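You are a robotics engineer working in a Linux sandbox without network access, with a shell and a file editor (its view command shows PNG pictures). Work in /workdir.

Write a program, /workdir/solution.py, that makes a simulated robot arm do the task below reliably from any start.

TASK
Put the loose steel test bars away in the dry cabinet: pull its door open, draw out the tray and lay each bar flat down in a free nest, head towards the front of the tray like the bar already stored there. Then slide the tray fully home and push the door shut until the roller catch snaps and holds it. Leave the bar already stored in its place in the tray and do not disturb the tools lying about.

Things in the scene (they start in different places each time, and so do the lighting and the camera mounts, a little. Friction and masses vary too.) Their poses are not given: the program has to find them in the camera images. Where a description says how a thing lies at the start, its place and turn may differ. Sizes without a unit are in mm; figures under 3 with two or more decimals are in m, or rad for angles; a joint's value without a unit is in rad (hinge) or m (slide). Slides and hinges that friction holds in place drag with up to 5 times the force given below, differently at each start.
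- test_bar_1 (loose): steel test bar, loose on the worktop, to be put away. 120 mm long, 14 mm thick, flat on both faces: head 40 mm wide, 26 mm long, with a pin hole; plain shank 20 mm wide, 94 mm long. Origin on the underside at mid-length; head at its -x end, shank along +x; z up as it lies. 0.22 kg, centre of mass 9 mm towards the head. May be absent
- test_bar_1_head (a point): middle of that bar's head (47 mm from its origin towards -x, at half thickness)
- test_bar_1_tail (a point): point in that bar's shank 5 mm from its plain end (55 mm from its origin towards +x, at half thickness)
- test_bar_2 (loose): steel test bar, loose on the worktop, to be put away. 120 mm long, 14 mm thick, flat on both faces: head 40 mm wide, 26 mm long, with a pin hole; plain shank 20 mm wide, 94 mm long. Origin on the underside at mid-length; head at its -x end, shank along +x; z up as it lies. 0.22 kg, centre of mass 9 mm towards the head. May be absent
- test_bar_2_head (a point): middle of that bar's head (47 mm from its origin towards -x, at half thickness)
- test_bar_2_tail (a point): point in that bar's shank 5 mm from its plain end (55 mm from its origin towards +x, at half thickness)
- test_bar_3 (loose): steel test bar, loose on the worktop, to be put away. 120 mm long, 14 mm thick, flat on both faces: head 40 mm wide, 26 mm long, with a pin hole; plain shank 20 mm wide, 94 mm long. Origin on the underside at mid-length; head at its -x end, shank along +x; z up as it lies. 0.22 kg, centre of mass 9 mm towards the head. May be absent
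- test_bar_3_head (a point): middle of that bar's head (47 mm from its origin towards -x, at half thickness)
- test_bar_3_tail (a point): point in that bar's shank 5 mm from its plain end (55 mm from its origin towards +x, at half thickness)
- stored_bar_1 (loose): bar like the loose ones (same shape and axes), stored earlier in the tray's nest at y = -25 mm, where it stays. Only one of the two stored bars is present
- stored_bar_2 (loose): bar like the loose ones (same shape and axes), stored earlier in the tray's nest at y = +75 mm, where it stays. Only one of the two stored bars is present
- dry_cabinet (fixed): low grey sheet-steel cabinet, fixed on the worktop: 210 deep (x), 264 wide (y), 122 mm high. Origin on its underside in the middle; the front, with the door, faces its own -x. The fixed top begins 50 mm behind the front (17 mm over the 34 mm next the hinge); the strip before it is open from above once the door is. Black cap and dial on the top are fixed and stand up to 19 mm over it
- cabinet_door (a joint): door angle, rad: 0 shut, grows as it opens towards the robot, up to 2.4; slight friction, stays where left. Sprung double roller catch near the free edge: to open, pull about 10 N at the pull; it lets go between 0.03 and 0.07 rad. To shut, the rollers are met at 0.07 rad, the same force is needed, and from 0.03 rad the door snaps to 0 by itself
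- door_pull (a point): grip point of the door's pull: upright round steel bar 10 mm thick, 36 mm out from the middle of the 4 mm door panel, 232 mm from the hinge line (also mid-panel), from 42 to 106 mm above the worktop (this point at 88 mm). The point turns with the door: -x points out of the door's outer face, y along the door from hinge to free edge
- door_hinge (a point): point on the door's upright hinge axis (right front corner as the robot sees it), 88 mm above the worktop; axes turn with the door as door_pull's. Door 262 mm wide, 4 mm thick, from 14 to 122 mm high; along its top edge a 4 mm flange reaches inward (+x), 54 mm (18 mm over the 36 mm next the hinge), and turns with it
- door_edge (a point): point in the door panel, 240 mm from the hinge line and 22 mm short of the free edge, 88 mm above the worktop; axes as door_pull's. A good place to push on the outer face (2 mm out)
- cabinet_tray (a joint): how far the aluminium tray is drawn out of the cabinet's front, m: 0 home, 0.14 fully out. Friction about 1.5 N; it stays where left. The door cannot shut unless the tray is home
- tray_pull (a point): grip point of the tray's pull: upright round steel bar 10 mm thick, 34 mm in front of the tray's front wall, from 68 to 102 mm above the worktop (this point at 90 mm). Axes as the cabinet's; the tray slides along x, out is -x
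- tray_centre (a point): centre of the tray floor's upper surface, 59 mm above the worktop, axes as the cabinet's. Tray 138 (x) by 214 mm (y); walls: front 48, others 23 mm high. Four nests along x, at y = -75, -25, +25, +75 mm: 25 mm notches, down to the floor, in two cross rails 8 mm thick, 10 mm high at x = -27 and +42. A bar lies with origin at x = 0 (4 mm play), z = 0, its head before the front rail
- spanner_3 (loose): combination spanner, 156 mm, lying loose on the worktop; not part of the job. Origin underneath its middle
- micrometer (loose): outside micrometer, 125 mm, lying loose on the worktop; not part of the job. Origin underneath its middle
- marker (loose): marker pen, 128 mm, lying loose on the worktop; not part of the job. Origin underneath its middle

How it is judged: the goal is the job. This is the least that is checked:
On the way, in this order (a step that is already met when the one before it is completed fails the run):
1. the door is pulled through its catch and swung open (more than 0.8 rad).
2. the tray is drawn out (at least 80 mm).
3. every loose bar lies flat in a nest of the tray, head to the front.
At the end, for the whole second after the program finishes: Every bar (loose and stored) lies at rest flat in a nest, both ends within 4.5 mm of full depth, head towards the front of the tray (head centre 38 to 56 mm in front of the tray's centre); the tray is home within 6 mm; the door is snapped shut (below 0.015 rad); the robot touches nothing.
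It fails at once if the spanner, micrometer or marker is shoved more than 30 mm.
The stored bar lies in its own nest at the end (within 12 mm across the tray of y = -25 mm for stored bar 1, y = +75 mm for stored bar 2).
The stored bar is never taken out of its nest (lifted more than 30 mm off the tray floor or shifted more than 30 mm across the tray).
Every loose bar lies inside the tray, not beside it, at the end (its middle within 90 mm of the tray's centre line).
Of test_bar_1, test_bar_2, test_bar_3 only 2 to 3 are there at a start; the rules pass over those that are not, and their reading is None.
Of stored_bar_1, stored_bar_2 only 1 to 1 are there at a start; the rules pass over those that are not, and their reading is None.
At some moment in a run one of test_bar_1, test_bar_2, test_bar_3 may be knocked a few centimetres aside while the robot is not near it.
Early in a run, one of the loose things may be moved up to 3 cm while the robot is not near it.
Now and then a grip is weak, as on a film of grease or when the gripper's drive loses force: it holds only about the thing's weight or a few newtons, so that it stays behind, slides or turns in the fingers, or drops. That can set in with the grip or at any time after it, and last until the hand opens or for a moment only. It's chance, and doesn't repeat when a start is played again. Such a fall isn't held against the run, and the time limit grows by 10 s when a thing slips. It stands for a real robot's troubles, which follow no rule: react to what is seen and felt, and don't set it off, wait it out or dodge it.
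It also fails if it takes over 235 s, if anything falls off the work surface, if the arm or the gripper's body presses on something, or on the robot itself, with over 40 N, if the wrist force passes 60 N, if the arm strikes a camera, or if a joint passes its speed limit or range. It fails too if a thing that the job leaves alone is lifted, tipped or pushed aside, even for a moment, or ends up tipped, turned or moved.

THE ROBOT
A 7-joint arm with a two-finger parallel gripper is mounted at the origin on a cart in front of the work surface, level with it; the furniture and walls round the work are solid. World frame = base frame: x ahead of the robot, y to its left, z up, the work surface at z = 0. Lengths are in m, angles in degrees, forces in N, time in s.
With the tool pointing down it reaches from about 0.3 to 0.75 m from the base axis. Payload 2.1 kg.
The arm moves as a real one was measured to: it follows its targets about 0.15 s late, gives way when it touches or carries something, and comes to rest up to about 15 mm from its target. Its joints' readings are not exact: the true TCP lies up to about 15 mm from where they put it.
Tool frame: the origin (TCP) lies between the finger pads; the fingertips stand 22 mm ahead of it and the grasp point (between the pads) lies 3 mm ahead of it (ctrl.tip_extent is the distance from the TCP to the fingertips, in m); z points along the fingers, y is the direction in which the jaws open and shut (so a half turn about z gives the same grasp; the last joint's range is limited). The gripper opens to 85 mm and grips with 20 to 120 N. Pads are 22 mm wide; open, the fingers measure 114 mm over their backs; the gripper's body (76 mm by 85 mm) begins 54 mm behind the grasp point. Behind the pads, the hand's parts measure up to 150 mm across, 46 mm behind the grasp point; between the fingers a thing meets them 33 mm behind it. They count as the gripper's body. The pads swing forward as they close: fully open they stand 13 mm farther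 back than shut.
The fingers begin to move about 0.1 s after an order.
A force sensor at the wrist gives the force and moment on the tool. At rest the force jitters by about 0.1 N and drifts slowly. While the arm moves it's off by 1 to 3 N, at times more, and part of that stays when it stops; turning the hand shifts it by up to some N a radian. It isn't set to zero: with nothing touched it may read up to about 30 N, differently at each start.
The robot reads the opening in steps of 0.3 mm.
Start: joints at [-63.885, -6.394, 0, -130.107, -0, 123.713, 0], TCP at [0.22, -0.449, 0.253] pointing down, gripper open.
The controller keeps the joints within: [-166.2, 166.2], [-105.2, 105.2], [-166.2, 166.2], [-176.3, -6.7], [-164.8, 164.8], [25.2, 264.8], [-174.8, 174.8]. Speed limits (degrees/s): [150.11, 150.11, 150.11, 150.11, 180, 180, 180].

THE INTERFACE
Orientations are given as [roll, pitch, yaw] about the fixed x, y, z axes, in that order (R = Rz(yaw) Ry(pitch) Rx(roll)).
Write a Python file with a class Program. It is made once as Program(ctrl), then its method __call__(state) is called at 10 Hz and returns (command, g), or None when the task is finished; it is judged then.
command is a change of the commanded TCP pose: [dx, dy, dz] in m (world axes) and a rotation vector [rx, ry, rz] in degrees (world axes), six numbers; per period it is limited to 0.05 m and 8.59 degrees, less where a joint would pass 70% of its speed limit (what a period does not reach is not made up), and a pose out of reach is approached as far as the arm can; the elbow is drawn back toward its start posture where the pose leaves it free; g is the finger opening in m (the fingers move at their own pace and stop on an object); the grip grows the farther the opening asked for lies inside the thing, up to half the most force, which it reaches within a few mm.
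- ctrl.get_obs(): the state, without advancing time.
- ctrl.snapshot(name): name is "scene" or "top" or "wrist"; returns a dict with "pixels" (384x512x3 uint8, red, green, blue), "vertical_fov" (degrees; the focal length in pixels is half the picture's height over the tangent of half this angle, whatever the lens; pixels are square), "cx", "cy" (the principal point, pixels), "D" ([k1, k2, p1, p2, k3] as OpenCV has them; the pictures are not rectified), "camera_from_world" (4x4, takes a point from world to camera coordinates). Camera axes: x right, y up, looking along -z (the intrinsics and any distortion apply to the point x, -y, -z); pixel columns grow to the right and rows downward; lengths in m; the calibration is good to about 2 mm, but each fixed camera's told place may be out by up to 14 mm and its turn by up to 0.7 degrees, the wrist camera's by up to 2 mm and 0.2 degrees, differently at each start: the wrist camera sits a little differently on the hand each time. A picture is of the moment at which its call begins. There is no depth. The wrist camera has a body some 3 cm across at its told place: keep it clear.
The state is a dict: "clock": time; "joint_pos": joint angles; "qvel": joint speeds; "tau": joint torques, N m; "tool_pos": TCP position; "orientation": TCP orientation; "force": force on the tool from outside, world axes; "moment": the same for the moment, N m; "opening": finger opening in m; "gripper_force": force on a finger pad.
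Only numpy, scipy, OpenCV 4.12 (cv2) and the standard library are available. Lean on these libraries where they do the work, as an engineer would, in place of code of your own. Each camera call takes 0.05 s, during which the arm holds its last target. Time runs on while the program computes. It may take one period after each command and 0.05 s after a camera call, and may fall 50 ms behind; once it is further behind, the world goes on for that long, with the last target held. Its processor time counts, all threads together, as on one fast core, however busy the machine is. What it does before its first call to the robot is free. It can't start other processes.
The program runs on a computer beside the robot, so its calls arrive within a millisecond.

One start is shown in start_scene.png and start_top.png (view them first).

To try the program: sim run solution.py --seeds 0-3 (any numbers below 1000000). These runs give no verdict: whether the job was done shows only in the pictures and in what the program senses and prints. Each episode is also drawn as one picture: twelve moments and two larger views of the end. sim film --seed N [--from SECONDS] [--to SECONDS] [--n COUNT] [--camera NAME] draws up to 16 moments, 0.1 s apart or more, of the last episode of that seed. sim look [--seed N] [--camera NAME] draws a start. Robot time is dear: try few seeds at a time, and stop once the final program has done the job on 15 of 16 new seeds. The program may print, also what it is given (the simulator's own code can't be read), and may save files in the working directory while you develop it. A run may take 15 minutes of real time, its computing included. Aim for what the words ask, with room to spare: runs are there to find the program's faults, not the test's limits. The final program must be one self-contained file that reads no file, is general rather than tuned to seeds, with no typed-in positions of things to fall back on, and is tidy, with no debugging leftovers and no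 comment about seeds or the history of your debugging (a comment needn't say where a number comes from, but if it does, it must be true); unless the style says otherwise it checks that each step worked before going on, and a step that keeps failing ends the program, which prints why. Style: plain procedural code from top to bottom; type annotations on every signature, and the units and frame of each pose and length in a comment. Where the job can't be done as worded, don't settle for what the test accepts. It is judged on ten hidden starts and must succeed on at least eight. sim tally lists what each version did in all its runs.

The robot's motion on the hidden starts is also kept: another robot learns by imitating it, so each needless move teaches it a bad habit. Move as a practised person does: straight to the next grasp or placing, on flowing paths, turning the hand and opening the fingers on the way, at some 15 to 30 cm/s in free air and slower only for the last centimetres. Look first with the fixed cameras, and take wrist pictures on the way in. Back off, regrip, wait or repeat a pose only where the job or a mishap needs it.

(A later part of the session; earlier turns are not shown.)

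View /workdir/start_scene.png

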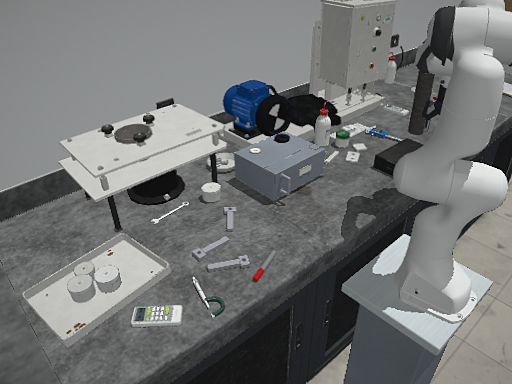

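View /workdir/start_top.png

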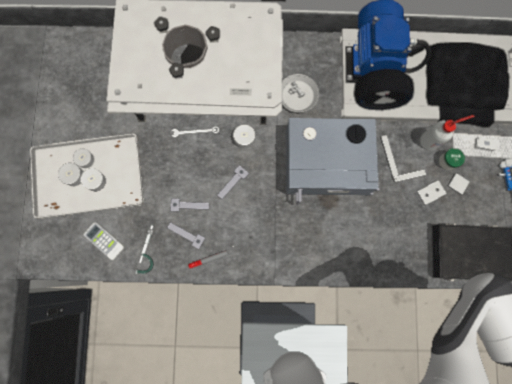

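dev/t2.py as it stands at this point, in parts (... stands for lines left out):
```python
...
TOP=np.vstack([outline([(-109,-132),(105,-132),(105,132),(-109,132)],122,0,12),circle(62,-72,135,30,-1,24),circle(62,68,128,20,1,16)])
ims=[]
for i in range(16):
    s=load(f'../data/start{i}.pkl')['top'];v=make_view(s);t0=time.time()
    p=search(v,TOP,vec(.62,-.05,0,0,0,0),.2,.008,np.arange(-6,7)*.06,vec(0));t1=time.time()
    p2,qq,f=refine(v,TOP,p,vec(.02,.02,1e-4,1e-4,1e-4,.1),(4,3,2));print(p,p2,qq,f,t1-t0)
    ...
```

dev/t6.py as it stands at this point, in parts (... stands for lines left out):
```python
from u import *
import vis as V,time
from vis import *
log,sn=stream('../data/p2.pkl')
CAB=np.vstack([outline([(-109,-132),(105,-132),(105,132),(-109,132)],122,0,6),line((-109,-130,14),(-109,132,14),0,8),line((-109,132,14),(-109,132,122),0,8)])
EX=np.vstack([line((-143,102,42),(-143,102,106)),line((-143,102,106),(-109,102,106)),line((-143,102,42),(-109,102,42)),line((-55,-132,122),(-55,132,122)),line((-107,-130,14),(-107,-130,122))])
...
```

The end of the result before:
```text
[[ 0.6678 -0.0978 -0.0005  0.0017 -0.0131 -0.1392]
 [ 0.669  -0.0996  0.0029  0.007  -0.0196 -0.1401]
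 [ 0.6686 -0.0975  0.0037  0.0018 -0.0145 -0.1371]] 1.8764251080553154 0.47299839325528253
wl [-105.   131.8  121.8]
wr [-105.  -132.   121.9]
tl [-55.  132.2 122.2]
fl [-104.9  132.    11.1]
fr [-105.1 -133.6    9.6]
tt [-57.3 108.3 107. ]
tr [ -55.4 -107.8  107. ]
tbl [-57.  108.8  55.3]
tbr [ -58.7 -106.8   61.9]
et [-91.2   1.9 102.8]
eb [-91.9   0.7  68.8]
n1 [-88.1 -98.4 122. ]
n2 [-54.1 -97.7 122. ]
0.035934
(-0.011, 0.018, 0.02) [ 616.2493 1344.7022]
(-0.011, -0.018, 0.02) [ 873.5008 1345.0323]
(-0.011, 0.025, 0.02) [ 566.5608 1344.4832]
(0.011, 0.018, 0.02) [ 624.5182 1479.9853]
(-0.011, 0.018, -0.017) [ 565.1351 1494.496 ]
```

```bash
cd /workdir; cat > solution.py <<'E'
"""Put the loose test bars away in the dry cabinet.

The top camera finds the cabinet and the bars roughly. On the way in, the wrist camera fits the
edges of each thing's known shape, which places it where the arm's own readings would have it.

Conventions
  Lengths are in m and angles in rad, except that shapes are drawn in mm. Forces are in N.
  "World" is the base frame as the joint readings give it.
  A pose is [x, y, z, roll, pitch, yaw], in the world unless a comment names another frame.
  A target is [x, y, z, yaw] of the TCP in the world, with the fingers pointing down.
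  The cabinet, tray and bar frames are those of the task. The door frame has its origin on the
  hinge line at worktop level, -x out of the outer face and y towards the free edge.
  Functions that move the arm are generators which yield one command per period.
"""
from __future__ import annotations

from dataclasses import dataclass, field
from typing import Any, Callable, Generator, NamedTuple

import cv2
import numpy as np
from scipy.spatial.transform import Rotation

Array = np.ndarray
Command = tuple[Array, float]
Moves = Generator[Command, None, Any]
Shape = Callable[[Array], Array]  # camera position (mm, the thing's frame) -> the edges seen from there

cv2.setNumThreads(1)

# The cabinet (m)
HINGE = np.array([-0.109, -0.1315, 0.0])       # cabinet frame
TRAY_HOME = np.array([0.012, 0.0, 0.059])      # cabinet frame: tray centre when home
TRAY_TRAVEL = 0.14
NESTS = (-0.075, -0.025, 0.025, 0.075)         # tray frame, y
NEST_X = -0.002                                # tray frame: middle of the play of a bar's origin
DOOR_OPEN = 2.2                                # rad: the flange is then clear of the nest next the hinge

# Where the TCP goes (m). The pulls are held shallow, so that only the pads meet their top stays.
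DOOR_GRIP = np.array([-0.036, 0.232, 0.105])   # door frame
DOOR_PUSH = np.array([-0.013, 0.195, 0.118])   # door frame: shut fingers against the outer face
TRAY_GRIP = np.array([-0.103, 0.0, 0.043])     # tray frame
TRAY_PUSH = np.array([-0.119, 0.0, 0.045])     # tray frame: shut fingers against the pull
BAR_GRIP_Z = 0.025                             # bar frame: fingertips 4 mm above the underside
CLEAR_Z = 0.168                                # cabinet frame: a held bar passes over the cabinet
CLEAR_Y = 0.19                                 # cabinet frame: farther left the hand may go lower

# Finger openings (m)
PULL_OPENING = 0.038
NEST_OPENING = 0.028

# The arm
PERIOD = 0.1                                   # s
LAG = 0.16                                     # s by which it trails its targets
CRUISE = 0.27                                  # m/s in free air
TURN_RATE = np.radians(78)                     # rad/s
WRIST_LIMIT = np.radians(170)                  # rad: the last joint is kept within this
LINKS = ((0, 0.333, 0), (0, 0, -1), (0, 0.316, 1), (0.0825, 0, 1),  # a (m), d (m), twist (quarter turns)
         (-0.0825, 0.384, -1), (0, 0, 1), (0.088, 0.107, 1))
TOOL_LENGTH = 0.1514                           # m, flange to TCP
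JOINT_SPRING = np.diag([40.0, 30, 50, 25, 35, 25, 10])            # Nm/rad
FLANGE_SPRING = np.diag([750.0, 750, 750, 15, 15, 15])            # N/m, Nm/rad
JOINT_FRICTION = np.array([0.4, 1.0, 0.4, 0.9, 0.5, 0.65, 0.3])   # Nm
FREE = np.full(6, 0.25)                        # gains that trim out the tracking error in free air
TOUCHING = np.zeros(6)                         # and in contact, where the arm must be let give way

TRIES = 4


class Stuck(Exception):
    """A step keeps failing."""


# ---------------------------------------------------------------- poses

def vec(*values: float) -> Array:
    return np.array(values, float)


def wrap(angle: float) -> float:
    """The same angle (rad) within -pi..pi."""
    return (angle + np.pi) % (2 * np.pi) - np.pi


def rotation(pose: Array) -> Rotation:
    return Rotation.from_euler("xyz", pose[3:])


def matrix(pose: Array) -> Array:
    """A pose as a 4x4 transform (m)."""
    return np.block([[rotation(pose).as_matrix(), pose[:3, None]], [vec(0, 0, 0, 1)]])


def locate(pose: Array, local: Array) -> Array:
    """Points (m) given in a pose's own frame, in the frame that the pose is given in."""
    return local @ rotation(pose).as_matrix().T + pose[:3]


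def localise(pose: Array, points: Array) -> Array:
    """Inverse of locate: points (m) in the pose's own frame."""
    return (points - pose[:3]) @ rotation(pose).as_matrix()


def moved(pose: Array, local: Array, turn: float = 0.0) -> Array:
    """The pose shifted to a point of its own frame (m) and turned about the vertical (rad)."""
    return vec(*locate(pose, local), pose[3], pose[4], pose[5] + turn)


def target_at(pose: Array, local: Array, turn: float = 0.0) -> Array:
    """Target at a point (m) of a pose's frame, with the hand turned `turn` (rad) from its x axis."""
    return vec(*locate(pose, local), pose[5] + turn)


def at_height(target: Array, z: float) -> Array:
    """The target at another height (m, world)."""
    return vec(target[0], target[1], z, target[3])


def raised(target: Array, rise: float) -> Array:
    """The target `rise` (m) higher."""
    return at_height(target, target[2] + rise)


# ---------------------------------------------------------------- shapes (mm, each thing's own frame)
# A shape is an array of edge points, one a row: position (m), direction, and which side is the
# brighter as the camera sees it: 1 the left, -1 the right, 0 not known.

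def line(start: tuple, end: tuple, step: float, bright: int = 0) -> Array:
    a, b = vec(*start), vec(*end)
    length = np.linalg.norm(b - a)
    count = max(2, round(length / step))
    points = a + np.outer((np.arange(count) + 0.5) / count, b - a)
    return np.column_stack([points / 1000, np.tile((b - a) / length, (count, 1)), np.full(count, bright)])


def polygon(corners: list[tuple], step: float, bright: int = 0) -> Array:
    return np.vstack([line(a, b, step, bright) for a, b in zip(corners, corners[1:] + corners[:1])])


def disc(x: float, y: float, z: float, radius: float, count: int, bright: int) -> Array:
    """Rim of a level disc, anticlockwise."""
    turn = np.arange(count) * 2 * np.pi / count
    cos, sin, one = np.cos(turn), np.sin(turn), np.ones(count)
    return np.column_stack([(x + radius * cos) / 1000, (y + radius * sin) / 1000, z / 1000 * one,
                            -sin, cos, 0 * one, bright * one])


def rod(start: tuple, end: tuple, eye: Array) -> Array:
    """The two sides of a round bar 10 mm thick, as seen from `eye`."""
    a, b = vec(*start), vec(*end)
    side = np.cross(b - a, eye - a)
    side *= 5 / np.linalg.norm(side)
    return np.vstack([line(tuple(a + s), tuple(b + s), 3.5) for s in (side, -side)])


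def lid_shape(eye: Array) -> Array:
    """The shut cabinet from far above: outline, black cap and dial."""
    return np.vstack([polygon([(-111, -132, 122), (105, -132, 122), (105, 132, 122), (-111, 132, 122)], 12),
                      disc(55, -70, 132, 30, 24, -1), disc(58, 70, 126, 20, 16, 1)])


def door_shape(eye: Array) -> Array:
    """Flange, and from outside also the panel, its label and the pull."""
    edges = [polygon([(-1.5, 0, 122), (20, 0, 122), (20, 36, 122), (54, 36, 122), (54, 263, 122), (-1.5, 263, 122)], 7)]
    if eye[0] < -10:
        edges += [line((-2, 0, 14), (-2, 262, 14), 8), line((-2, 0, 14), (-2, 0, 122), 9),
                  line((-2, 262, 14), (-2, 262, 122), 9),
                  polygon([(-3, 78, 62), (-3, 142, 62), (-3, 142, 84), (-3, 78, 84)], 8),
                  rod((-36, 232, 106), (-8, 232, 106), eye), rod((-36, 232, 42), (-36, 232, 100), eye)]
    return np.vstack(edges)


def tray_front_shape(eye: Array) -> Array:
    """The tray's front wall and pull."""
    return np.vstack([line((-69, -107, -3), (-69, 107, -3), 7), line((-66, -107, 48), (-66, 107, 48), 7),
                      line((-69, -107, -3), (-69, -107, 48), 4), line((-69, 107, -3), (-69, 107, 48), 4),
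                      rod((-103, 0, 43), (-72, 0, 43), eye), rod((-103, 0, 9), (-103, 0, 38), eye)])


def tray_shape(eye: Array) -> Array:
    """The drawn tray from above: the tops of its walls and of the rails between the notches."""
    edges = [line((-69, -107, 48), (-69, 107, 48), 8), line((-69, -107, 23), (69, -107, 23), 6),
             line((-69, 107, 23), (69, 107, 23), 6)]
    for x in (-27, 42):
        for right, left in ((-104, -87.5), (-62.5, -37.5), (-12.5, 12.5), (37.5, 62.5), (87.5, 104)):
            edges.append(polygon([(x - 4, right, 10), (x + 4, right, 10), (x + 4, left, 10), (x - 4, left, 10)], 5))
    return np.vstack(edges)


BAR_CORNERS = [(-60, -20), (-34, -20), (-34, -10), (60, -10), (60, 10), (-34, 10), (-34, 20), (-60, 20)]
BAR_TOP = np.vstack([polygon([(x, y, 14) for x, y in BAR_CORNERS], 4, 1), disc(-47, 0, 14, 6, 14, -1)])


def bar_shape(eye: Array) -> Array:
    """Top face with the pin hole, and the foot of each side that is well in sight."""
    edges = [BAR_TOP]
    for (ax, ay), (bx, by) in zip(BAR_CORNERS, BAR_CORNERS[1:] + BAR_CORNERS[:1]):
        outward = vec(by - ay, ax - bx) / np.hypot(bx - ax, by - ay)
        if outward @ (eye[:2] - (ax, ay)) > 0.08 * eye[2]:
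            edges.append(line((ax, ay, 0), (bx, by, 0), 6, 1))
    return np.vstack(edges)


# ---------------------------------------------------------------- finding shapes in pictures

class View(NamedTuple):
    colour: Array     # the picture
    shade: Array      # logarithm of its brightness, so that contrast is the same in light and shadow
    clear: Array      # 1 where the hand is not in the way, else 0
    to_camera: Array  # 4x4, from the view's frame (world or tool) to the camera's, m
    focal: float      # pixels
    centre: Array     # principal point, pixels
    k1: float         # radial distortion


class Fit(NamedTuple):
    pose: Array       # in the view's frame
    quality: float    # how well the edges in sight are borne out, 0..1
    share: float      # share of the edges in sight, 0..1


def make_view(shot: dict[str, Any]) -> View:
    grey = cv2.cvtColor(shot["pixels"], cv2.COLOR_RGB2GRAY).astype(np.float32)
    shade = cv2.GaussianBlur(np.log(grey + 12.0), (0, 0), 0.7)
    clear = np.pad(np.ones_like(shade[3:-3, 3:-3]), 3)
    focal = grey.shape[0] / 2 / np.tan(np.radians(shot["vertical_fov"]) / 2)
    return View(shot["pixels"], shade, clear, np.array(shot["camera_from_world"]), focal,
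                vec(shot["cx"], shot["cy"]), float(shot["D"][0]))


def project(view: View, points: Array) -> Array:
    """Pixels of points (m, in the view's frame)."""
    seen = points @ view.to_camera[:3, :3].T + view.to_camera[:3, 3]
    flat = seen[..., :2] * vec(1, -1) / np.maximum(-seen[..., 2:], 0.01)
    radius2 = np.minimum((flat ** 2).sum(-1, keepdims=True), 1.5)
    return view.centre + view.focal * flat * (1 + view.k1 * radius2)


def sample(image: Array, pixels: Array) -> Array:
    """Values of an image at an (n, m, 2) array of pixels; 0 outside it."""
    return cv2.remap(image, pixels.astype(np.float32), None, cv2.INTER_LINEAR)


def edges_of(view: View, shape: Shape, pose: Array) -> Array:
    """The shape's edges that this view would see with the thing at `pose`."""
    return shape(1000 * localise(pose, np.linalg.inv(view.to_camera)[:3, 3]))


def edge_pixels(view: View, edges: Array, pose: Array) -> tuple[Array, Array]:
    """Where edge points fall in the picture, and the unit normals to their left."""
    pixels, ahead = project(view, locate(pose, np.stack([edges[:, :3], edges[:, :3] + 0.001 * edges[:, 3:6]])))
    along = (ahead - pixels) / (np.linalg.norm(ahead - pixels, axis=1, keepdims=True) + 1e-9)
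    return pixels, along[:, ::-1] * vec(1, -1)


def slopes(shade: Array, clear: Array, width: float) -> Array:
    """Two-channel gradient at a scale of `width` pixels, with strong edges levelled off at 1."""
    soft = cv2.GaussianBlur(shade, (0, 0), width)
    rise = [cv2.Sobel(soft, cv2.CV_32F, *order, scale=width / 3.2) * clear for order in ((1, 0), (0, 1))]
    size = cv2.magnitude(*rise) + 0.15
    return cv2.merge([part / size for part in rise])


def search(view: View, edges: Array, guesses: list[Array], reach: float, step: float) -> list[Array]:
    """Slide each guessed pose up to `reach` (m) in x and y, by `step` (m), to where the edges match
    best. Returns the poses, best first."""
    offsets = np.arange(-reach, reach + step / 2, step)
    shifts = np.stack(np.meshgrid(offsets, offsets), -1).reshape(-1, 2).astype(np.float32)
    points = locate(guesses[len(guesses) // 2], edges[:, :3])
    per_metre = np.stack([project(view, points + 0.001 * e) - project(view, points) for e in np.eye(3)[:2]], 1) * 1000
    slides = shifts @ per_metre.astype(np.float32)
    rise = slopes(view.shade, view.clear, max(1.0, 0.5 * step * np.median(np.linalg.norm(per_metre[:, 0], axis=1))))
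    signed = edges[:, 6] != 0
    ranked = []
    for pose in guesses:
        pixels, normals = edge_pixels(view, edges, pose)
        normals[signed] *= edges[signed, 6:]
        match = (sample(rise, pixels[:, None].astype(np.float32) + slides) @ normals[..., None].astype(np.float32))[..., 0]
        score = (np.maximum(match[signed], 0) ** 2).sum(0) + (match[~signed] ** 2).sum(0)
        ranked.append((score.max(), pose + vec(*shifts[score.argmax()], 0, 0, 0, 0)))
    return [pose for _, pose in sorted(ranked, key=lambda entry: -entry[0])]


def find_edges(view: View, edges: Array, pose: Array, reach: float) -> tuple[Array, Array, Array, Array]:
    """Look `reach` pixels to either side of each edge point for its edge in the picture. Returns how
    far off each lies (pixels), the normals, the strengths (0..1) and which points are in sight."""
    pixels, normals = edge_pixels(view, edges, pose)
    offsets = np.arange(-reach - 1, reach + 1.01, 0.5)
    across = pixels[:, None] + offsets[:, None] * normals[:, None]
    along = (normals[:, ::-1] * vec(1, -1))[:, None]
    profile = sum(sample(view.shade, across + k * along) for k in (-1.5, 0.0, 1.5)) / 3
    in_sight = sample(view.clear, across).min(1) > 0.99
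    rise = profile[:, 2:] - profile[:, :-2]
    rise = np.where(edges[:, 6:] == 0, np.abs(rise), rise * edges[:, 6:])
    before, here, after, offsets = rise[:, :-2], rise[:, 1:-1], rise[:, 2:], offsets[2:-2]
    strength = np.where((here >= before) & (here > after), np.maximum(here - 0.008, 0), 0)
    strength = strength / (strength + 0.025)
    pick = (np.arange(len(edges)), (strength * np.exp(-0.5 * (offsets / reach) ** 2)).argmax(1))
    fine = 0.25 * (after - before)[pick] / np.maximum((2 * here - before - after)[pick], 1e-6)
    return offsets[pick[1]] + np.clip(fine, -0.25, 0.25), normals, strength[pick] * in_sight, in_sight


def refine(view: View, edges: Array, start: Array, spread: Array, reaches: tuple[int, ...]) -> Fit:
    """Robust least-squares fit of a pose to the picture's edges, looking fewer pixels off each round.
    `spread` (m, rad) is how far each of the six numbers is likely to be from `start`."""
    pose = start.copy()
    for reach in reaches:
        gap, normals, strength, in_sight = find_edges(view, edges, pose, reach)
        nudged = [project(view, locate(pose + nudge, edges[:, :3])) for nudge in 1e-4 * np.eye(7, 6)]
        slope = np.column_stack([((pixels - nudged[6]) * normals).sum(1) / 1e-4 for pixels in nudged[:6]])
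        change = np.zeros(6)
        for _ in range(5):
            trust = 0.2 * strength / (1 + ((gap - slope @ change) / (0.25 * reach)) ** 2)
            change = np.linalg.solve(slope.T @ (trust[:, None] * slope) + np.diag(spread ** -2.0),
                                     slope.T @ (trust * gap) + (start - pose) / spread ** 2)
        pose += change
    borne_out = strength * (np.abs(gap - slope @ change) < 1.0)
    return Fit(pose, float(borne_out.sum() / max(in_sight.sum(), 1)), float(in_sight.mean()))


def fit(view: View, shape: Shape, guesses: list[Array], reach: float, spread: Array, step: float = 0.004) -> Fit:
    """Find a shape within `reach` (m) of one of the guessed poses; `spread` and `step` as above."""
    edges = edges_of(view, shape, guesses[len(guesses) // 2])
    fits = [refine(view, edges_of(view, shape, pose), pose, spread, (6, 4, 3, 2))
            for pose in search(view, edges, guesses, reach, step)[:4]]
    return max(fits, key=lambda found: found.quality * found.share)


def around(pose: Array, turns: Any = (0.0,), lifts: Any = (0.0,)) -> list[Array]:
    """The pose turned by each of `turns` (rad) and raised by each of `lifts` (m)."""
    return [pose + vec(0, 0, lift, 0, 0, turn) for turn in turns for lift in lifts]


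def plan_pixels(view: View, frame: Array, xs: Array, ys: Array, z: float) -> Array:
    """Pixels of a level grid (m) in the frame of a pose: rows run along y, columns along x."""
    x, y = np.meshgrid(xs, ys)
    return project(view, locate(frame, np.stack([x, y, np.full_like(x, z)], -1)))


def scan_for_bars(view: View, frame: Array, half_x: float, half_y: float, count: int) -> list[Array]:
    """The `count` likeliest poses of bars lying, at any yaw, on the floor plane of the pose `frame`,
    within half_x and half_y (m) of its origin."""
    cell, margin = 0.003, 23  # m; cells from a bar's middle to beyond its corners
    xs, ys = (np.arange(-half - margin * cell, half + margin * cell, cell) for half in (half_x, half_y))
    pixels = plan_pixels(view, frame, xs, ys, 0.014)
    soft = cv2.GaussianBlur(view.shade, (0, 0), 0.4 * np.linalg.norm(pixels[1, 0] - pixels[0, 0]))
    rise = slopes(sample(soft, pixels), cv2.erode(sample(view.clear, pixels), np.ones((5, 5))), 0.9)
    rise *= cv2.magnitude(rise[..., 0], rise[..., 1])[..., None]
    yaws = np.arange(48) * np.pi / 24
    scores = []
    for yaw in yaws:
        turn = Rotation.from_euler("z", yaw).as_matrix()[:2, :2]
        cells = np.round(BAR_TOP[:, :2] @ turn.T / cell).astype(int) + margin
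        stencil = np.zeros((2 * margin + 1, 2 * margin + 1, 2), np.float32)
        np.add.at(stencil, (cells[:, 1], cells[:, 0]), (BAR_TOP[:, [4, 3]] * vec(-1, 1) * BAR_TOP[:, 6:]) @ turn.T)
        scores.append(cv2.matchTemplate(rise, stencil, cv2.TM_CCORR))
    best, best_yaw = np.max(scores, 0), yaws[np.argmax(scores, 0)]
    poses = []
    for _ in range(count):
        column, row = cv2.minMaxLoc(best)[3]
        poses.append(moved(frame, vec(xs[column + margin], ys[row + margin], 0), best_yaw[row, column]))
        cv2.circle(best, (column, row), 9, -1.0, -1)
    return poses


def has_pin_hole(view: View, bar: Array) -> bool:
    """Whether the head of a bar at this pose would be darker in the middle than round it."""
    rings = np.stack([disc(-47, 0, 14, radius, 12, 0)[:, :3] for radius in (2.5, 9.5)])
    hole, rim = sample(view.shade, project(view, locate(bar, rings)))
    return bool(np.median(rim) - np.median(hole) > 0.1)


# ---------------------------------------------------------------- the arm

@dataclass
class Arm:
    ctrl: Any
    state: dict[str, Any]
    sent: Array                   # pose last commanded
    trail: list[Array]            # [time (s), *target] as intended so far
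    lens: View                    # a wrist picture in the tool frame, for its calibration
    opening: float                # m, ordered
    trim: Array = field(default_factory=lambda: np.zeros(6))  # m, rad (world): added to the targets
    lead: Array = field(default_factory=lambda: np.zeros(6))  # m, rad (world): likewise, against friction
    last_look: float = 0.0        # s


def tool_pose(state: dict[str, Any]) -> Array:
    return vec(*state["tool_pos"], *np.radians(state["orientation"]))


def pointing_down(target: Array) -> Array:
    """The TCP's pose at a target."""
    return vec(*target[:3], np.pi, 0, target[3])


def take_over(ctrl: Any, state: dict[str, Any]) -> Arm:
    tool = tool_pose(state)
    target = vec(*tool[:3], tool[5])
    view = make_view(ctrl.snapshot("wrist"))
    lens = view._replace(to_camera=view.to_camera @ matrix(tool))
    return Arm(ctrl, state, pointing_down(target), [vec(state["clock"], *target)], lens, state["opening"])


def aim(arm: Arm) -> Array:
    """The latest target."""
    return arm.trail[-1][1:].copy()


def intended(arm: Arm, ago: float) -> Array:
    """The target of `ago` seconds ago."""
    trail = np.array(arm.trail[-12:])
    return vec(*(np.interp(arm.state["clock"] - ago, trail[:, 0], column) for column in trail.T[1:]))


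def actual(arm: Arm) -> Array:
    """Where the hand is, as a target."""
    yaw = aim(arm)[3]
    return vec(*arm.state["tool_pos"], yaw + wrap(tool_pose(arm.state)[5] - yaw))


def friction_lead(arm: Arm, twist: Array) -> Array:
    """How far (m, rad; world) the command must lead the hand to drag the joints along against their
    dry friction, for a wanted velocity of the TCP (m/s, rad/s; world)."""
    frame, joints = np.eye(4), []
    for (a, d, quarters), angle in zip(LINKS, np.radians(arm.state["joint_pos"])):
        cos, sin, flat = np.cos(angle), np.sin(angle), 1 - abs(quarters)
        frame = frame @ np.array([[cos, -sin, 0, a], [sin * flat, cos * flat, -quarters, -quarters * d],
                                  [sin * quarters, cos * quarters, flat, flat * d], [0, 0, 0, 1]])
        joints.append(frame[:3, 2:])
    hinges, origins = np.array(joints).transpose(2, 0, 1)
    flange, tool = (np.vstack([np.cross(hinges, origins[-1] + length * hinges[-1] - origins).T, hinges.T])
                    for length in (0.0, TOOL_LENGTH))
    drag = JOINT_FRICTION * np.tanh(np.linalg.pinv(tool) @ twist / 0.04)
    return tool @ np.linalg.solve(JOINT_SPRING + flange.T @ FLANGE_SPRING @ flange, drag)


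def step(arm: Arm, target: Array, gain: Array) -> Command:
    """One period's command towards a target, with the tracking error trimmed out at `gain`."""
    due, tool = pointing_down(intended(arm, LAG)), tool_pose(arm.state)
    error = vec(*(due[:3] - tool[:3]), *(rotation(due) * rotation(tool).inv()).as_rotvec())
    rate = (intended(arm, LAG - 0.1) - intended(arm, LAG + 0.1)) / 0.2
    # Along the path, an error at speed is mostly a slightly different lag and is left alone.
    error[:3] -= rate[:3] * (error[:3] @ rate[:3]) / (rate[:3] @ rate[:3] + 0.06 ** 2)
    error[5] /= 1 + (rate[3] / 0.2) ** 2
    most = vec(0.015, 0.015, 0.015, 0.04, 0.04, 0.04)
    arm.trim = np.clip(arm.trim + gain * error, -most, most)
    advance = (target - aim(arm)) / PERIOD
    arm.lead += 0.7 * (friction_lead(arm, vec(*advance[:3], 0, 0, advance[3]) + 12 * gain * error) - arm.lead)

    now = max(arm.ctrl.get_obs()["clock"], arm.trail[-1][0])
    arm.trail += [vec(now, *aim(arm)), vec(now + PERIOD, *target)]
    extra = arm.trim + arm.lead
    move = target[:3] + extra[:3] - arm.sent[:3]
    move *= min(1.0, 0.036 / (np.linalg.norm(move) + 1e-9))
    turn = (Rotation.from_rotvec(extra[3:]) * rotation(pointing_down(target)) * rotation(arm.sent).inv()).as_rotvec()
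    turn *= min(1.0, np.radians(8.5) / (np.linalg.norm(turn) + 1e-9))
    arm.sent = vec(*(arm.sent[:3] + move), *(Rotation.from_rotvec(turn) * rotation(arm.sent)).as_euler("xyz"))
    return vec(*move, *np.degrees(turn)), arm.opening


def timetable(points: Array, speeds: Array) -> Array:
    """Weights of the way points (targets) for each period of a move that takes each leg at its speed
    (m/s). A running mean eases the start and the stop and rounds the corners."""
    ease = 0.4  # s
    legs = np.diff(points, axis=0)
    times = np.maximum(np.linalg.norm(legs[:, :3], axis=1) / speeds, np.abs(legs[:, 3]) / TURN_RATE) + 1e-3
    knots = np.concatenate([[0], np.cumsum(times)])
    count = int(np.ceil((knots[-1] + ease) / PERIOD))
    moments = np.linspace(0, knots[-1] + ease, count + 1)[1:, None] - np.linspace(0, ease, 21)
    return np.column_stack([np.interp(moments, knots, one).mean(1) for one in np.eye(len(points))])


def travel(arm: Arm, route: Callable[[], list[Array]], speeds: list[float],
           watch: Callable[[float], bool] | None = None, gain: Array = FREE, guarded: int = 0) -> Moves:
    """Flow through the targets of `route`, which is asked anew each period so that it can follow what
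    is seen on the way. `watch` is told how many legs are left and breaks the move off by returning
    True. On the last `guarded` legs the hand also stops if it lands on something.
    Returns whether the end was reached."""
    points = np.vstack([aim(arm), route()])
    unloaded = arm.state["force"][2]
    for weights in timetable(points, vec(*speeds)):
        legs_left = float(weights @ np.arange(len(points))[::-1])
        if not guarded or legs_left > guarded:
            unloaded += 0.5 * (arm.state["force"][2] - unloaded)
        elif arm.state["force"][2] - unloaded > 8.0:
            yield step(arm, actual(arm), TOUCHING)
            return False
        if watch and watch(legs_left):
            return False
        points[1:] += 0.6 * (route() - points[1:])
        yield step(arm, weights @ points, gain)
    return True


def holds(arm: Arm, thickness: float) -> bool:
    """Whether the fingers stand on something this thick (m)."""
    return abs(arm.state["opening"] - thickness) < 0.0045


def grip(arm: Arm, thickness: float) -> Moves:
    """Shut the fingers; returns whether they have met something this thick (m)."""
    arm.opening = 0.0
    for count in range(8):
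        before = arm.state["opening"]
        yield step(arm, aim(arm), TOUCHING)
        if count >= 2 and (arm.state["gripper_force"] > 30 or before - arm.state["opening"] < 0.001):
            break
    return holds(arm, thickness)


def let_go(arm: Arm, opening: float) -> Moves:
    """Take the strain off the arm and open the fingers (m)."""
    arm.opening = opening
    rest = actual(arm)
    for _ in range(8):
        yield step(arm, rest, TOUCHING)
        if arm.state["opening"] > opening - 0.004:
            break


def hand_mask(arm: Arm) -> Array:
    """1 where the wrist camera sees past the hand, else 0."""
    clear = arm.lens.clear.copy()
    finger = np.array([[-0.011, -0.002, 0.023], [-0.011, 0.010, 0.023], [-0.012, 0.018, 0.002],  # m, tool frame,
                       [-0.014, 0.022, -0.018], [-0.014, 0.036, -0.022], [-0.016, 0.065, -0.060],  # from a pad's face
                       [0.020, -0.002, -0.060], [0.011, -0.002, 0.023]])
    for side in (-1, 1):
        outline = (finger + vec(0, arm.state["opening"] / 2, 0)) * vec(1, side, 1)
        cv2.fillPoly(clear, [project(arm.lens, outline).astype(np.int32)], 0.0)
    clear[-14:] = 0.0
    return clear


def wrist_view(arm: Arm) -> View:
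    arm.last_look = arm.state["clock"]
    return make_view(arm.ctrl.snapshot("wrist"))._replace(clear=hand_mask(arm))


def glance(arm: Arm, shape: Shape, pose: Array, share: float) -> View | None:
    """A wrist picture, if none has just been taken and it would show this share of the thing."""
    if arm.state["clock"] - arm.last_look < 0.3:
        return None
    view = arm.lens._replace(to_camera=arm.lens.to_camera @ np.linalg.inv(matrix(tool_pose(arm.state))))
    pixels = project(view, locate(pose, edges_of(view, shape, pose)[None, :, :3]))
    return wrist_view(arm) if sample(hand_mask(arm), pixels).mean() >= share else None


# ---------------------------------------------------------------- what is known of the bench

class Loose(NamedTuple):
    pose: Array       # of a bar yet to be put away
    grip_x: float     # m, bar frame: where the fingers have room
    opening: float    # m: how far they may be open there


@dataclass
class Bench:
    cabinet: Array                # poses
    door: Array
    tray: Array
    top_cabinet: Array            # the cabinet's pose as the top camera has it
    loose: list[Loose] = field(default_factory=list)
    filled: set[float] = field(default_factory=set)  # y (m, tray frame) of the nests seen to hold a bar


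ROUGH = vec(0.02, 0.02, 0.008, 0.008, 0.008, 0.03)     # spreads (m, rad) for a first sighting,
CLOSE = vec(0.004, 0.004, 0.002, 0.003, 0.003, 0.005)  # for the next ones,
FLAT = vec(0.02, 0.02, 1e-4, 1e-4, 1e-4, 0.1)          # and for a thing known to lie level at a height


def find_cabinet(view: View) -> Array:
    """The shut cabinet's pose in the top picture, sought all over the arm's reach ahead."""
    middle = vec(0.55, 0, 0, 0, 0, 0)
    rough = search(view, lid_shape(middle), around(middle, np.arange(-6, 7) * 0.07), 0.25, 0.009)[0]
    found = fit(view, lid_shape, around(rough, (-0.035, 0, 0.035)), 0.02, FLAT)
    if found.quality < 0.35:
        raise Stuck("the cabinet is not to be seen")
    return found.pose


def finger_room(view: View, bar: Array) -> tuple[float, float]:
    """Where along a bar's shank (m, bar frame) and how far open (m) the fingers come down clear of
    whatever lies beside it in the top picture, as near the centre of mass as may be."""
    xs = ys = np.arange(-0.07, 0.0701, 0.001)
    patch = np.log(sample(view.colour, plan_pixels(view, bar, xs, ys, 0.01)).astype(np.float32) + 12.0)
    unlike = patch - np.median(patch, (0, 1))
    things = (unlike.mean(2) > 0.27) | (np.ptp(unlike, axis=2) > 0.25)
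    options = []
    for opening in (0.038, 0.028):
        for grip_x in np.arange(-0.0045, 0.022, 0.005):
            rows = (np.abs(ys) > 0.015) & (np.abs(ys) < opening / 2 + 0.012)
            in_the_way = things[rows][:, np.abs(xs - grip_x) < 0.015].sum()
            options.append((in_the_way + 300 * grip_x + 2 * (opening < 0.03), grip_x, opening))
    return min(options)[1:]


def loose_bars(view: View, bench: Bench) -> list[Loose]:
    """The bars on the worktop in a top picture, placed relative to the cabinet as last seen."""
    bars: list[Loose] = []
    shift = bench.cabinet[:3] - bench.top_cabinet[:3]
    beside = vec(0.51, bench.top_cabinet[1] + 0.3, 0, 0, 0, 0)
    for guess in scan_for_bars(view, beside, 0.22, 0.3, 7):
        found = refine(view, BAR_TOP, guess, FLAT, (3, 2))
        pose = found.pose + vec(*shift, 0, 0, 0)
        new = all(np.linalg.norm(pose[:2] - bar.pose[:2]) > 0.018 for bar in bars)
        if new and found.quality > 0.55 and has_pin_hole(view, found.pose):
            bars.append(Loose(pose, *finger_room(view, found.pose)))
    return bars


def first_look(arm: Arm) -> Bench:
    view = make_view(arm.ctrl.snapshot("top"))
    cabinet = find_cabinet(view)
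    bench = Bench(cabinet, moved(cabinet, HINGE), moved(cabinet, TRAY_HOME), cabinet)
    bench.loose = loose_bars(view, bench)
    if not bench.loose:
        raise Stuck("no loose bar is to be seen")
    return bench


def door_angle(bench: Bench) -> float:
    """rad, 0 when shut."""
    return bench.door[5] - bench.cabinet[5]


def door_at(bench: Bench, angle: float) -> Array:
    """The door's pose at an angle (rad)."""
    return moved(bench.cabinet, HINGE, angle)


def clear_height(bench: Bench) -> float:
    """m, world: with the TCP this high the hand passes over everything."""
    return bench.cabinet[2] + CLEAR_Z


def rise_clear(arm: Arm, bench: Bench) -> Array:
    """The target straight above the hand from which it is free to go anywhere."""
    return at_height(aim(arm), max(aim(arm)[2], clear_height(bench)))


# ---------------------------------------------------------------- 1. the door

def reach_door_pull(arm: Arm, bench: Bench, first: bool) -> Moves:
    """Bring the open fingers round the door's pull; returns whether they got there."""
    up, sightings = rise_clear(arm, bench), 0

    def route() -> list[Array]:
        pull = target_at(bench.door, DOOR_GRIP)
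        lookout = target_at(bench.door, vec(-0.012, 0.14, 0.25))
        return [up, lookout, raised(pull, 0.065), raised(pull, 0.025), pull]

    def watch(legs_left: float) -> bool:
        nonlocal sightings
        view = glance(arm, door_shape, bench.door, 0.6) if 1.5 < legs_left < 4 else None
        if view is not None:
            if sightings:
                found = fit(view, door_shape, around(bench.door, lifts=(-0.004, 0, 0.004)), 0.008, CLOSE)
            elif first:
                found = fit(view, door_shape, around(bench.door, (-0.025, 0.015), np.arange(-2, 3) * 0.008), 0.044, ROUGH)
            else:
                found = fit(view, door_shape, around(bench.door, np.arange(-12, 13) * 0.025), 0.012, CLOSE)
            if found.quality > 0.4:
                bench.door, sightings = found.pose, sightings + 1
                if first:
                    bench.cabinet = moved(bench.door, -HINGE)
        return legs_left < 2.2 and not sightings

    arm.opening = PULL_OPENING
    return (yield from travel(arm, route, [0.2, CRUISE, 0.22, 0.15, 0.08], watch, guarded=2))


def widest_angle(bench: Bench) -> float:
    """How far (rad) the door can be swung before the last joint nears its limit."""
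    for angle in np.arange(DOOR_OPEN, 1.6, -0.01):
        x, y, _, yaw = target_at(door_at(bench, angle), DOOR_GRIP)
        if yaw - np.arctan2(y, x) < WRIST_LIMIT:
            break
    return float(angle)


def swing_open(arm: Arm, bench: Bench) -> Moves:
    """Swing the door open by its pull; returns whether the pull stayed in the fingers."""
    turns = np.linspace(0, widest_angle(bench) - door_angle(bench), 21)[1:]
    arc = np.array([target_at(moved(bench.door, np.zeros(3), turn), DOOR_GRIP) for turn in turns])
    arc[:, 2] = aim(arm)[2]
    give = np.zeros(4)  # m, world: how far the arc has given way to the hinge

    def watch(legs_left: float) -> bool:
        if not holds(arm, 0.009):
            return True
        spoke = arm.state["tool_pos"][:2] - bench.door[:2]
        spoke /= np.linalg.norm(spoke)
        give[:2] += 0.3 * spoke * (spoke @ (actual(arm) - intended(arm, LAG))[:2])
        follow_pull(arm, bench)
        return False

    held = yield from travel(arm, lambda: list(arc + give), [0.07] + [0.23] * 19, watch, TOUCHING)
    for _ in range(2 * held):
        yield step(arm, aim(arm), TOUCHING)
        held = held and not watch(0)
    return held


def follow_pull(arm: Arm, bench: Bench) -> None:
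    """Turn the known door so that its pull is where the hand is."""
    x, y, _ = localise(bench.door, arm.state["tool_pos"])
    bench.door = moved(bench.door, np.zeros(3), np.arctan2(y, x) - np.arctan2(DOOR_GRIP[1], DOOR_GRIP[0]))


def open_door(arm: Arm, bench: Bench) -> Moves:
    touched = False
    for _ in range(TRIES):
        if not (yield from reach_door_pull(arm, bench, not touched)):
            print("did not get to the door's pull")
            continue
        if (yield from grip(arm, 0.009)):
            touched = True
            yield from swing_open(arm, bench)
        yield from let_go(arm, PULL_OPENING)
        if door_angle(bench) > widest_angle(bench) - 0.12:
            return
        print(f"the door's pull got away at {door_angle(bench):.2f} rad")
    raise Stuck("the door does not open")


# ---------------------------------------------------------------- 2. the tray

def drawn(bench: Bench) -> float:
    """How far (m) the tray is out."""
    return float(TRAY_HOME[0] - localise(bench.cabinet, bench.tray[:3])[0])


def reach_tray_pull(arm: Arm, bench: Bench, first: bool) -> Moves:
    """Bring the open fingers round the tray's pull; returns whether they got there."""
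    up, sightings = rise_clear(arm, bench), 0

    def route() -> list[Array]:
        pull = target_at(bench.tray, TRAY_GRIP)
        return [up, raised(pull, 0.085), raised(pull, 0.025), pull]

    def watch(legs_left: float) -> bool:
        nonlocal sightings
        view = glance(arm, tray_front_shape, bench.tray, 0.55) if 1.2 < legs_left < 2.25 else None
        if view is not None:
            found = fit(view, tray_front_shape, [bench.tray], 0.008 if first or sightings else 0.04, CLOSE, 0.002)
            if found.quality > 0.4:
                bench.tray, sightings = found.pose, sightings + 1
                if first:
                    bench.cabinet = moved(bench.tray, -TRAY_HOME)
        return legs_left < 1.4 and not sightings and not first

    return (yield from travel(arm, route, [0.2, CRUISE, 0.16, 0.08], watch, guarded=2))


def pull_out(arm: Arm, bench: Bench) -> Moves:
    """Draw the tray by its pull against its stop."""
    start, grasp = bench.tray, arm.state["tool_pos"].copy()
    way = TRAY_TRAVEL - drawn(bench)
    outward = vec(-np.cos(start[5]), -np.sin(start[5]), 0, 0)
    route = [aim(arm) + length * outward for length in (way - 0.01, way + 0.012)]

    def watch(legs_left: float) -> bool:
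        if not holds(arm, 0.009):
            return True
        bench.tray = moved(start, vec(-(arm.state["tool_pos"] - grasp) @ outward[:3], 0, 0))
        return False

    held = yield from travel(arm, lambda: route, [0.17, 0.06], watch, TOUCHING)
    for _ in range(2 * held):
        yield step(arm, aim(arm), TOUCHING)
        watch(0)


def draw_tray(arm: Arm, bench: Bench) -> Moves:
    bench.tray, touched = moved(bench.cabinet, TRAY_HOME), False
    for _ in range(TRIES):
        if not (yield from reach_tray_pull(arm, bench, not touched)):
            print("did not get to the tray's pull")
            continue
        if (yield from grip(arm, 0.009)):
            touched = True
            yield from pull_out(arm, bench)
        yield from let_go(arm, PULL_OPENING)
        if drawn(bench) > TRAY_TRAVEL - 0.006:
            bench.tray = moved(bench.tray, vec(drawn(bench) - TRAY_TRAVEL, 0, 0))
            return
        print(f"the tray came out only {1000 * drawn(bench):.0f} mm")
    raise Stuck("the tray does not come out")


# ---------------------------------------------------------------- 3. the bars

def bar_target(bar: Loose) -> Array:
    """Target for gripping a bar with its head on the camera's side. Where the last joint cannot turn
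    quite that far, the closing fingers turn the bar the rest of the way."""
    x, y, z, yaw = target_at(bar.pose, vec(bar.grip_x, 0, BAR_GRIP_Z))
    bearing = np.arctan2(y, x)
    return vec(x, y, z, bearing + np.clip(wrap(yaw - bearing), -WRIST_LIMIT, WRIST_LIMIT))


def gate(bench: Bench, inside: Array, outside: Array) -> Array:
    """The target at the clear height where the way between two targets leaves the cabinet behind."""
    near, far = localise(bench.cabinet, np.stack([inside[:3], outside[:3]]))[:, 1]
    share = np.clip((CLEAR_Y - near) / max(far - near, 1e-6), 0.0, 1.0)
    return at_height(inside + share * (outside - inside), clear_height(bench))


def reach_bar(arm: Arm, bench: Bench, bar: Loose) -> Moves:
    """Bring the open fingers round a bar's shank. Returns the bar as seen there, or None."""
    up, sightings = rise_clear(arm, bench), 0

    def route() -> list[Array]:
        shank = bar_target(bar)
        return [up, gate(bench, up, shank), raised(shank, 0.075), raised(shank, 0.022), shank]

    def watch(legs_left: float) -> bool:
        nonlocal bar, sightings
        if legs_left < 4:
            arm.opening = bar.opening
        near = np.linalg.norm(arm.state["tool_pos"][:2] - bar.pose[:2]) < 0.11
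        view = glance(arm, bar_shape, bar.pose, 0.8) if near and 1.2 < legs_left < 4 else None
        if view is not None:
            if sightings:
                found = fit(view, bar_shape, around(bar.pose, lifts=(-0.004, 0, 0.004)), 0.008, CLOSE * vec(1, 1, 1, 1, 1, 4))
            else:
                found = fit(view, bar_shape, around(bar.pose, np.arange(-2, 3) * 0.07, (-0.008, 0.0, 0.008)), 0.032, ROUGH)
            if found.quality > 0.45 and has_pin_hole(view, found.pose):
                bar, sightings = bar._replace(pose=found.pose), sightings + 1
        return legs_left < 1.5 and not sightings

    arrived = yield from travel(arm, route, [0.2, CRUISE, CRUISE, 0.16, 0.07], watch, guarded=2)
    return bar if arrived else None


def in_hand(arm: Arm, view: View, expected: Array) -> Fit:
    """The held bar's pose in the upright tool frame (x as the tool's, z up, origin at the TCP)."""
    upright = view._replace(to_camera=arm.lens.to_camera @ matrix(vec(0, 0, 0, np.pi, 0, 0)))
    return fit(upright, bar_shape, [expected], 0.006, vec(0.005, 0.003, 0.003, 1e-4, 0.01, 0.01), 0.002)


def carry_to_nest(arm: Arm, bench: Bench, bar: Loose, nest: float) -> Moves:
    """Lift the gripped bar, carry it over and lower it into the nest at y = `nest` (m, tray frame)."""
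    start, sightings = aim(arm), 0
    held = vec(-bar.grip_x, 0, -BAR_GRIP_Z, 0, 0, 0)  # upright tool frame

    def route() -> list[Array]:
        seat = target_at(moved(bench.tray, vec(NEST_X, nest, 0), -held[5]), -held[:3])
        over = at_height(seat, clear_height(bench))
        return [raised(start, 0.05), gate(bench, over, start), over, raised(seat, 0.022), raised(seat, -0.001)]

    def watch(legs_left: float) -> bool:
        nonlocal held, sightings
        if not holds(arm, 0.019):
            return True
        lifted = 3.6 < legs_left < 4.2 and arm.state["clock"] - arm.last_look > 0.8
        view = wrist_view(arm) if lifted else None
        if view is None and 1.1 < legs_left < 2.3:
            view = glance(arm, tray_shape, bench.tray, 0.5)
            if view is not None:
                found = fit(view, tray_shape, [bench.tray], 0.006, CLOSE, 0.002)
                if found.quality > 0.3:
                    bench.tray, sightings = found.pose, sightings + 1
        if view is not None:
            found = in_hand(arm, view, held)
            if found.quality > 0.4:
                held = found.pose
        return False

    yield from travel(arm, route, [0.18, CRUISE, CRUISE, 0.14, 0.04], watch, guarded=2)
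    yield step(arm, aim(arm), TOUCHING)


def stow_bars(arm: Arm, bench: Bench) -> Moves:
    for nest in (0.025, 0.075, -0.075):
        seen = loose_bars(make_view(arm.ctrl.snapshot("top")), bench)
        bar = min(seen or bench.loose, key=lambda b: (b.grip_x, b.pose[1]))
        bar = yield from reach_bar(arm, bench, bar)
        if bar is None:
            raise Stuck("no bar")
        bench.loose.pop(int(np.argmin([np.linalg.norm(b.pose[:2] - bar.pose[:2]) for b in bench.loose])))
        yield from grip(arm, 0.019)
        yield from carry_to_nest(arm, bench, bar, nest)
        yield from let_go(arm, NEST_OPENING)
        wrist_view(arm)
        break
    yield from travel(arm, lambda: [target_at(bench.tray, vec(0.03, 0.025, 0.15))], [0.15])
    wrist_view(arm)


def do_job(arm: Arm) -> Moves:
    bench = first_look(arm)
    yield from open_door(arm, bench)
    yield from draw_tray(arm, bench)
    yield from stow_bars(arm, bench)


class Program:
    def __init__(self, ctrl: Any) -> None:
        self.ctrl = ctrl
        self.arm: Arm | None = None
        self.moves: Moves | None = None

    def __call__(self, state: dict[str, Any]) -> Command | None:
        if self.arm is None:
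            self.arm = take_over(self.ctrl, state)
            self.moves = do_job(self.arm)
        self.arm.state = state
        try:
            return next(self.moves, None)
        except Stuck as reason:
            print(f"stopped: {reason}")
            return None
E
cat > dev/harness.py <<'E'

import pickle as _pk,time as _tm,hashlib as _h
class _Rec:
    def __init__(s,c): s.c=c;s.f=None;s.n=-1;s.buf=[]
    def get_obs(s): return s.c.get_obs()
    def put(s,k,v): _pk.dump((k,v),s.f)
    def snapshot(s,n):
        st=s.c.get_obs();a=s.c.snapshot(n);s.n+=1;s.t=st['clock'];s.put('s',dict(a,state=st,name=n));return a
_P=Program;_fit=fit;_print=print
class Program(_P):
    def __init__(s,c):
        s.r=_Rec(c);_P.__init__(s,s.r);g=globals()
        def fit(view,shape,*a,**k):
            t=_tm.process_time();f=_fit(view,shape,*a,**k);s.r.put('f',(s.r.n,s.r.t,shape.__name__,tuple(f),view.to_camera,_tm.process_time()-t));return f
        g['fit']=fit
        g['print']=lambda *a:_print('%.1f'%s.arm.state['clock'],*a)
    def __call__(s,st):
        if s.r.f is None:
            name='/workdir/data/r%d.pkl'%(_tm.time_ns()//1000%10**10);s.r.f=open(name,'wb',buffering=0);_print('LOG',name)
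        r=_P.__call__(s,st)
        s.r.put('l',(aim(s.arm),st,s.arm.trim.copy(),intended(s.arm,LAG)))
        return r
E
cat > dev/go.sh <<'E'
#!/bin/bash
# usage: go.sh seeds [patchfile]
cd /workdir; cat solution.py $2 dev/harness.py > dev/logged.py
sim run dev/logged.py --seeds $1 > dev/out.txt
awk '/^seed [0-9]+:/{s=$2; sub(":","",s)} /LOG/{print "mv "$2" /workdir/data/seed"s".pkl"}' dev/out.txt | sh
grep -v -e LOG -e 'printed:' dev/out.txt
E
chmod +x dev/go.sh
cat > dev/show.py <<'E'
import sys;sys.path.insert(0,'/workdir')
from u import *
import solution as S
def mask(s,lens):
    arm=S.Arm(None,s['state'],None,None,lens,0);return S.hand_mask(arm)
def getlens(sn):
    v=S.make_view(sn[0]);return v._replace(to_camera=v.to_camera@S.matrix(S.tool_pose(sn[0]['state'])))
def wview(sn,i):
    v=S.make_view(sn[i]);return v._replace(clear=mask(sn[i],getlens(sn))) if sn[i]['name']=='wrist' else v
def pfits(fs,t0=0,t1=999):
    for n,t,name,(p,q,sh),T,dt in fs:
        if t0<=t<=t1:print(n,'%.2f %-16s'%(t,name),' '.join('%7.1f'%x for x in np.r_[p[:3]*1e3,np.degrees(p[3:])]),'q %.2f s %.2f %dms'%(q,sh,dt*1e3))
def pic(sn,fs,i,k=2):
    v=wview(sn,i);im=sn[i]['pixels'][...,::-1].copy();im=cv2.resize(im,None,fx=k,fy=k,interpolation=cv2.INTER_LINEAR)
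    c,_=cv2.findContours(cv2.resize((v.clear>.5).astype('u1'),None,fx=k,fy=k,interpolation=0),cv2.RETR_LIST,cv2.CHAIN_APPROX_SIMPLE);cv2.drawContours(im,c,-1,(255,128,0))
    for n,t,name,(p,q,sh),T,dt in fs:
        if n==i:
            w=v._replace(to_camera=T)
            for u in S.edge_pixels(w,S.edges_of(w,getattr(S,name),p),p)[0]:
                if abs(u).max()<2000: cv2.circle(im,tuple(np.round(((u+.5)*k-.5)*8).astype(int)),8,(0,0,255),-1,cv2.LINE_AA,3)
    cv2.putText(im,'%d t=%.1f'%(i,sn[i]['state']['clock']),(5,20),0,.6,(0,255,255),2);return im
if __name__=='__main__':
    log,sn,fs=stream(f'/workdir/data/seed{sys.argv[1]}.pkl','lsf');a=[float(x) for x in sys.argv[3:]]
    if 'l' in sys.argv[2]:plog(log,*a)
    if 'f' in sys.argv[2]:pfits(fs,*a)
    if 'p' in sys.argv[2]:cv2.imwrite('/workdir/m.png',grid([pic(sn,fs,int(i)) for i in a],2))
    if 'a' in sys.argv[2]:cv2.imwrite('/workdir/m.png',grid([pic(sn,fs,i,1) for i in range(len(sn)) if not a or a[0]<=sn[i]['state']['clock']<=a[1]],4))
E
cd dev; cat > t9.py <<'E'
from show import *
import time
for i in range(16):
    s=load(f'../data/start{i}.pkl')['top'];v=S.make_view(s);t=time.time();c=S.find_cabinet(v);t1=time.time()
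    b=S.Bench(c,c,c,c);L=S.loose_bars(v,b);t2=time.time()
    r=[S.refine(v,S.BAR_TOP,g,S.FLAT,(3,2)) for g in S.scan_for_bars(v,S.vec(.51,c[1]+.3,0,0,0,0),.22,.3,7)]
    print(i,c[[0,1,5]],len(L),[(round(l.grip_x*1e3),l.opening) for l in L],' '.join('%.2f%s'%(f.quality,'*'*S.has_pin_hole(v,f.pose)) for f in r),'%.2f %.2f'%(t1-t,t2-t1))
log,sn=stream('../data/p2.pkl')
sn=[load('../data/start1.pkl')['wrist']|dict(state=load('../data/start1.pkl')['state'],name='wrist')]+sn
d=S.moved(S.vec(.668,-.09,0,0,0,-.161),S.HINGE)
for i in range(1,9):
    v=wview(sn,i);t=time.time();f=S.fit(v,S.door_shape,S.around(d,(-0.025, 0.015), np.arange(-2, 3) * 0.008), 0.044, S.ROUGH);print(i,S.moved(f.pose,-S.HINGE),f[1:],time.time()-t)
d=S.moved(S.vec(.666,-.099,0.003,0,0,-.14),S.TRAY_HOME)
for i in range(15,20):
    v=wview(sn,i);t=time.time();f=S.fit(v,S.tray_front_shape,[d],.008,S.CLOSE,.002);print(i,S.moved(f.pose,-S.TRAY_HOME),f[1:],time.time()-t)
E
python3 t9.py
```

```text
0 [0.6483 0.0115 0.0846] 3 [(-4, 0.038), (-4, 0.038), (-4, 0.038)] 0.82* 0.82* 0.82* 0.42* 0.34* 0.49 0.43* 0.26 0.37
1 [ 0.6696 -0.0899 -0.1627] 3 [(-4, 0.038), (-4, 0.038), (-4, 0.038)] 0.87* 0.86* 0.85* 0.51 0.48 0.39 0.36* 0.18 0.31
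2 [ 0.6643 -0.083  -0.1369] 2 [(-4, 0.038), (-4, 0.038)] 0.87* 0.86* 0.58 0.54 0.36* 0.32 0.39 0.20 0.33
3 [ 0.6497 -0.1028 -0.0078] 3 [(16, 0.038), (-4, 0.038), (-4, 0.038)] 0.86* 0.83* 0.82* 0.53 0.33 0.46 0.36 0.19 0.34
4 [ 0.6635 -0.0239 -0.0923] 2 [(-4, 0.038), (-4, 0.038)] 0.84* 0.82* 0.34 0.35 0.35 0.50 0.47 0.18 0.29
5 [ 0.6575 -0.0539 -0.149 ] 2 [(-4, 0.038), (-4, 0.038)] 0.86* 0.83* 0.53 0.30 0.49 0.35* 0.20 0.16 0.32
6 [ 0.6621 -0.0829 -0.0574] 3 [(-4, 0.038), (-4, 0.038), (-4, 0.038)] 0.86* 0.86* 0.85* 0.49 0.55 0.50 0.32 0.17 0.31
7 [ 0.667  -0.0116 -0.0927] 3 [(-4, 0.038), (-4, 0.038), (-4, 0.038)] 0.85* 0.84* 0.85* 0.49 0.48 0.38* 0.28 0.19 0.32
8 [ 0.6547 -0.0105  0.0447] 2 [(-4, 0.038), (-4, 0.038)] 0.88* 0.85* 0.50 0.50 0.44 0.39 0.39* 0.17 0.32
9 [ 0.6839 -0.0811  0.0325] 2 [(-4, 0.038), (-4, 0.038)] 0.85* 0.86* 0.48 0.26 0.33 0.51 0.36* 0.16 0.22
10 [ 0.6696 -0.09   -0.1259] 2 [(-4, 0.038), (-4, 0.038)] 0.78* 0.78* 0.32 0.33 0.28 0.32 0.31 0.12 0.25
11 [ 0.6321 -0.0598 -0.1505] 3 [(-4, 0.038), (-4, 0.038), (-4, 0.038)] 0.86* 0.87* 0.87* 0.54 0.56 0.51 0.30 0.13 0.21
12 [ 0.6503  0.0019 -0.1215] 2 [(-4, 0.038), (-4, 0.038)] 0.87* 0.86* 0.48 0.35 0.35 0.52 0.41* 0.16 0.26
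13 [ 0.684  -0.0106 -0.0947] 2 [(-4, 0.038), (-4, 0.038)] 0.86* 0.85* 0.55 0.43 0.48 0.36* 0.40* 0.12 0.27
14 [ 0.6693 -0.0608  0.0726] 2 [(-4, 0.038), (-4, 0.038)] 0.84* 0.82* 0.38 0.32 0.47 0.38 0.31* 0.19 0.29
15 [ 0.6656 -0.0149 -0.1427] 2 [(-4, 0.038), (-4, 0.038)] 0.86* 0.85* 0.51 0.49 0.33 0.33 0.37* 0.18 0.31
1 [ 0.6643 -0.0951 -0.0034 -0.0009 -0.0021 -0.1359] (0.7601983376244622, 0.32272727272727275) 0.08924651145935059
2 [ 0.666  -0.0968 -0.0011 -0.0021 -0.0071 -0.1364] (0.6797920765298308, 0.7636363636363637) 0.08319473266601562
3 [ 0.6675 -0.0986  0.0015 -0.0021 -0.0074 -0.1347] (0.6512366221165595, 0.9090909090909091) 0.07650637626647949
4 [ 0.6714 -0.0967 -0.003  -0.0005 -0.005  -0.1422] (0.5585959814699452, 0.9227272727272727) 0.07667660713195801
5 [ 0.6729 -0.0963 -0.0002 -0.0008 -0.0031 -0.1386] (0.6129825580466106, 0.6863636363636364) 0.07801508903503418
6 [ 0.6744 -0.0949  0.0007 -0.0034  0.0005 -0.1357] (0.6639924353449914, 0.5181818181818182) 0.09209585189819336
7 [ 0.6723 -0.0927  0.0062 -0.0041 -0.0009 -0.1331] (0.6257055737322986, 0.39090909090909093) 0.09110808372497559
8 [ 0.6693 -0.0916  0.0121 -0.0036 -0.0002 -0.134 ] (0.5227701805085293, 0.32272727272727275) 0.0941474437713623
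15 [ 0.662  -0.1041  0.0031  0.      0.0002 -0.1398] (0.5379291510443779, 0.38524590163934425) 0.011610746383666992
16 [ 0.6658 -0.097   0.003  -0.0002  0.0002 -0.1398] (0.6615708262819284, 0.6557377049180327) 0.01084280014038086
17 [ 0.667  -0.0985  0.0033 -0.0005  0.0003 -0.1393] (0.6695554568281857, 1.0) 0.011710882186889648
18 [ 0.6672 -0.0973  0.0032 -0.0006  0.0001 -0.1384] (0.595014290881815, 0.9262295081967213) 0.012027502059936523
19 [ 0.6673 -0.0961  0.0037 -0.0007  0.0001 -0.1384] (0.5521517801521157, 0.9262295081967213) 0.011437177658081055
```

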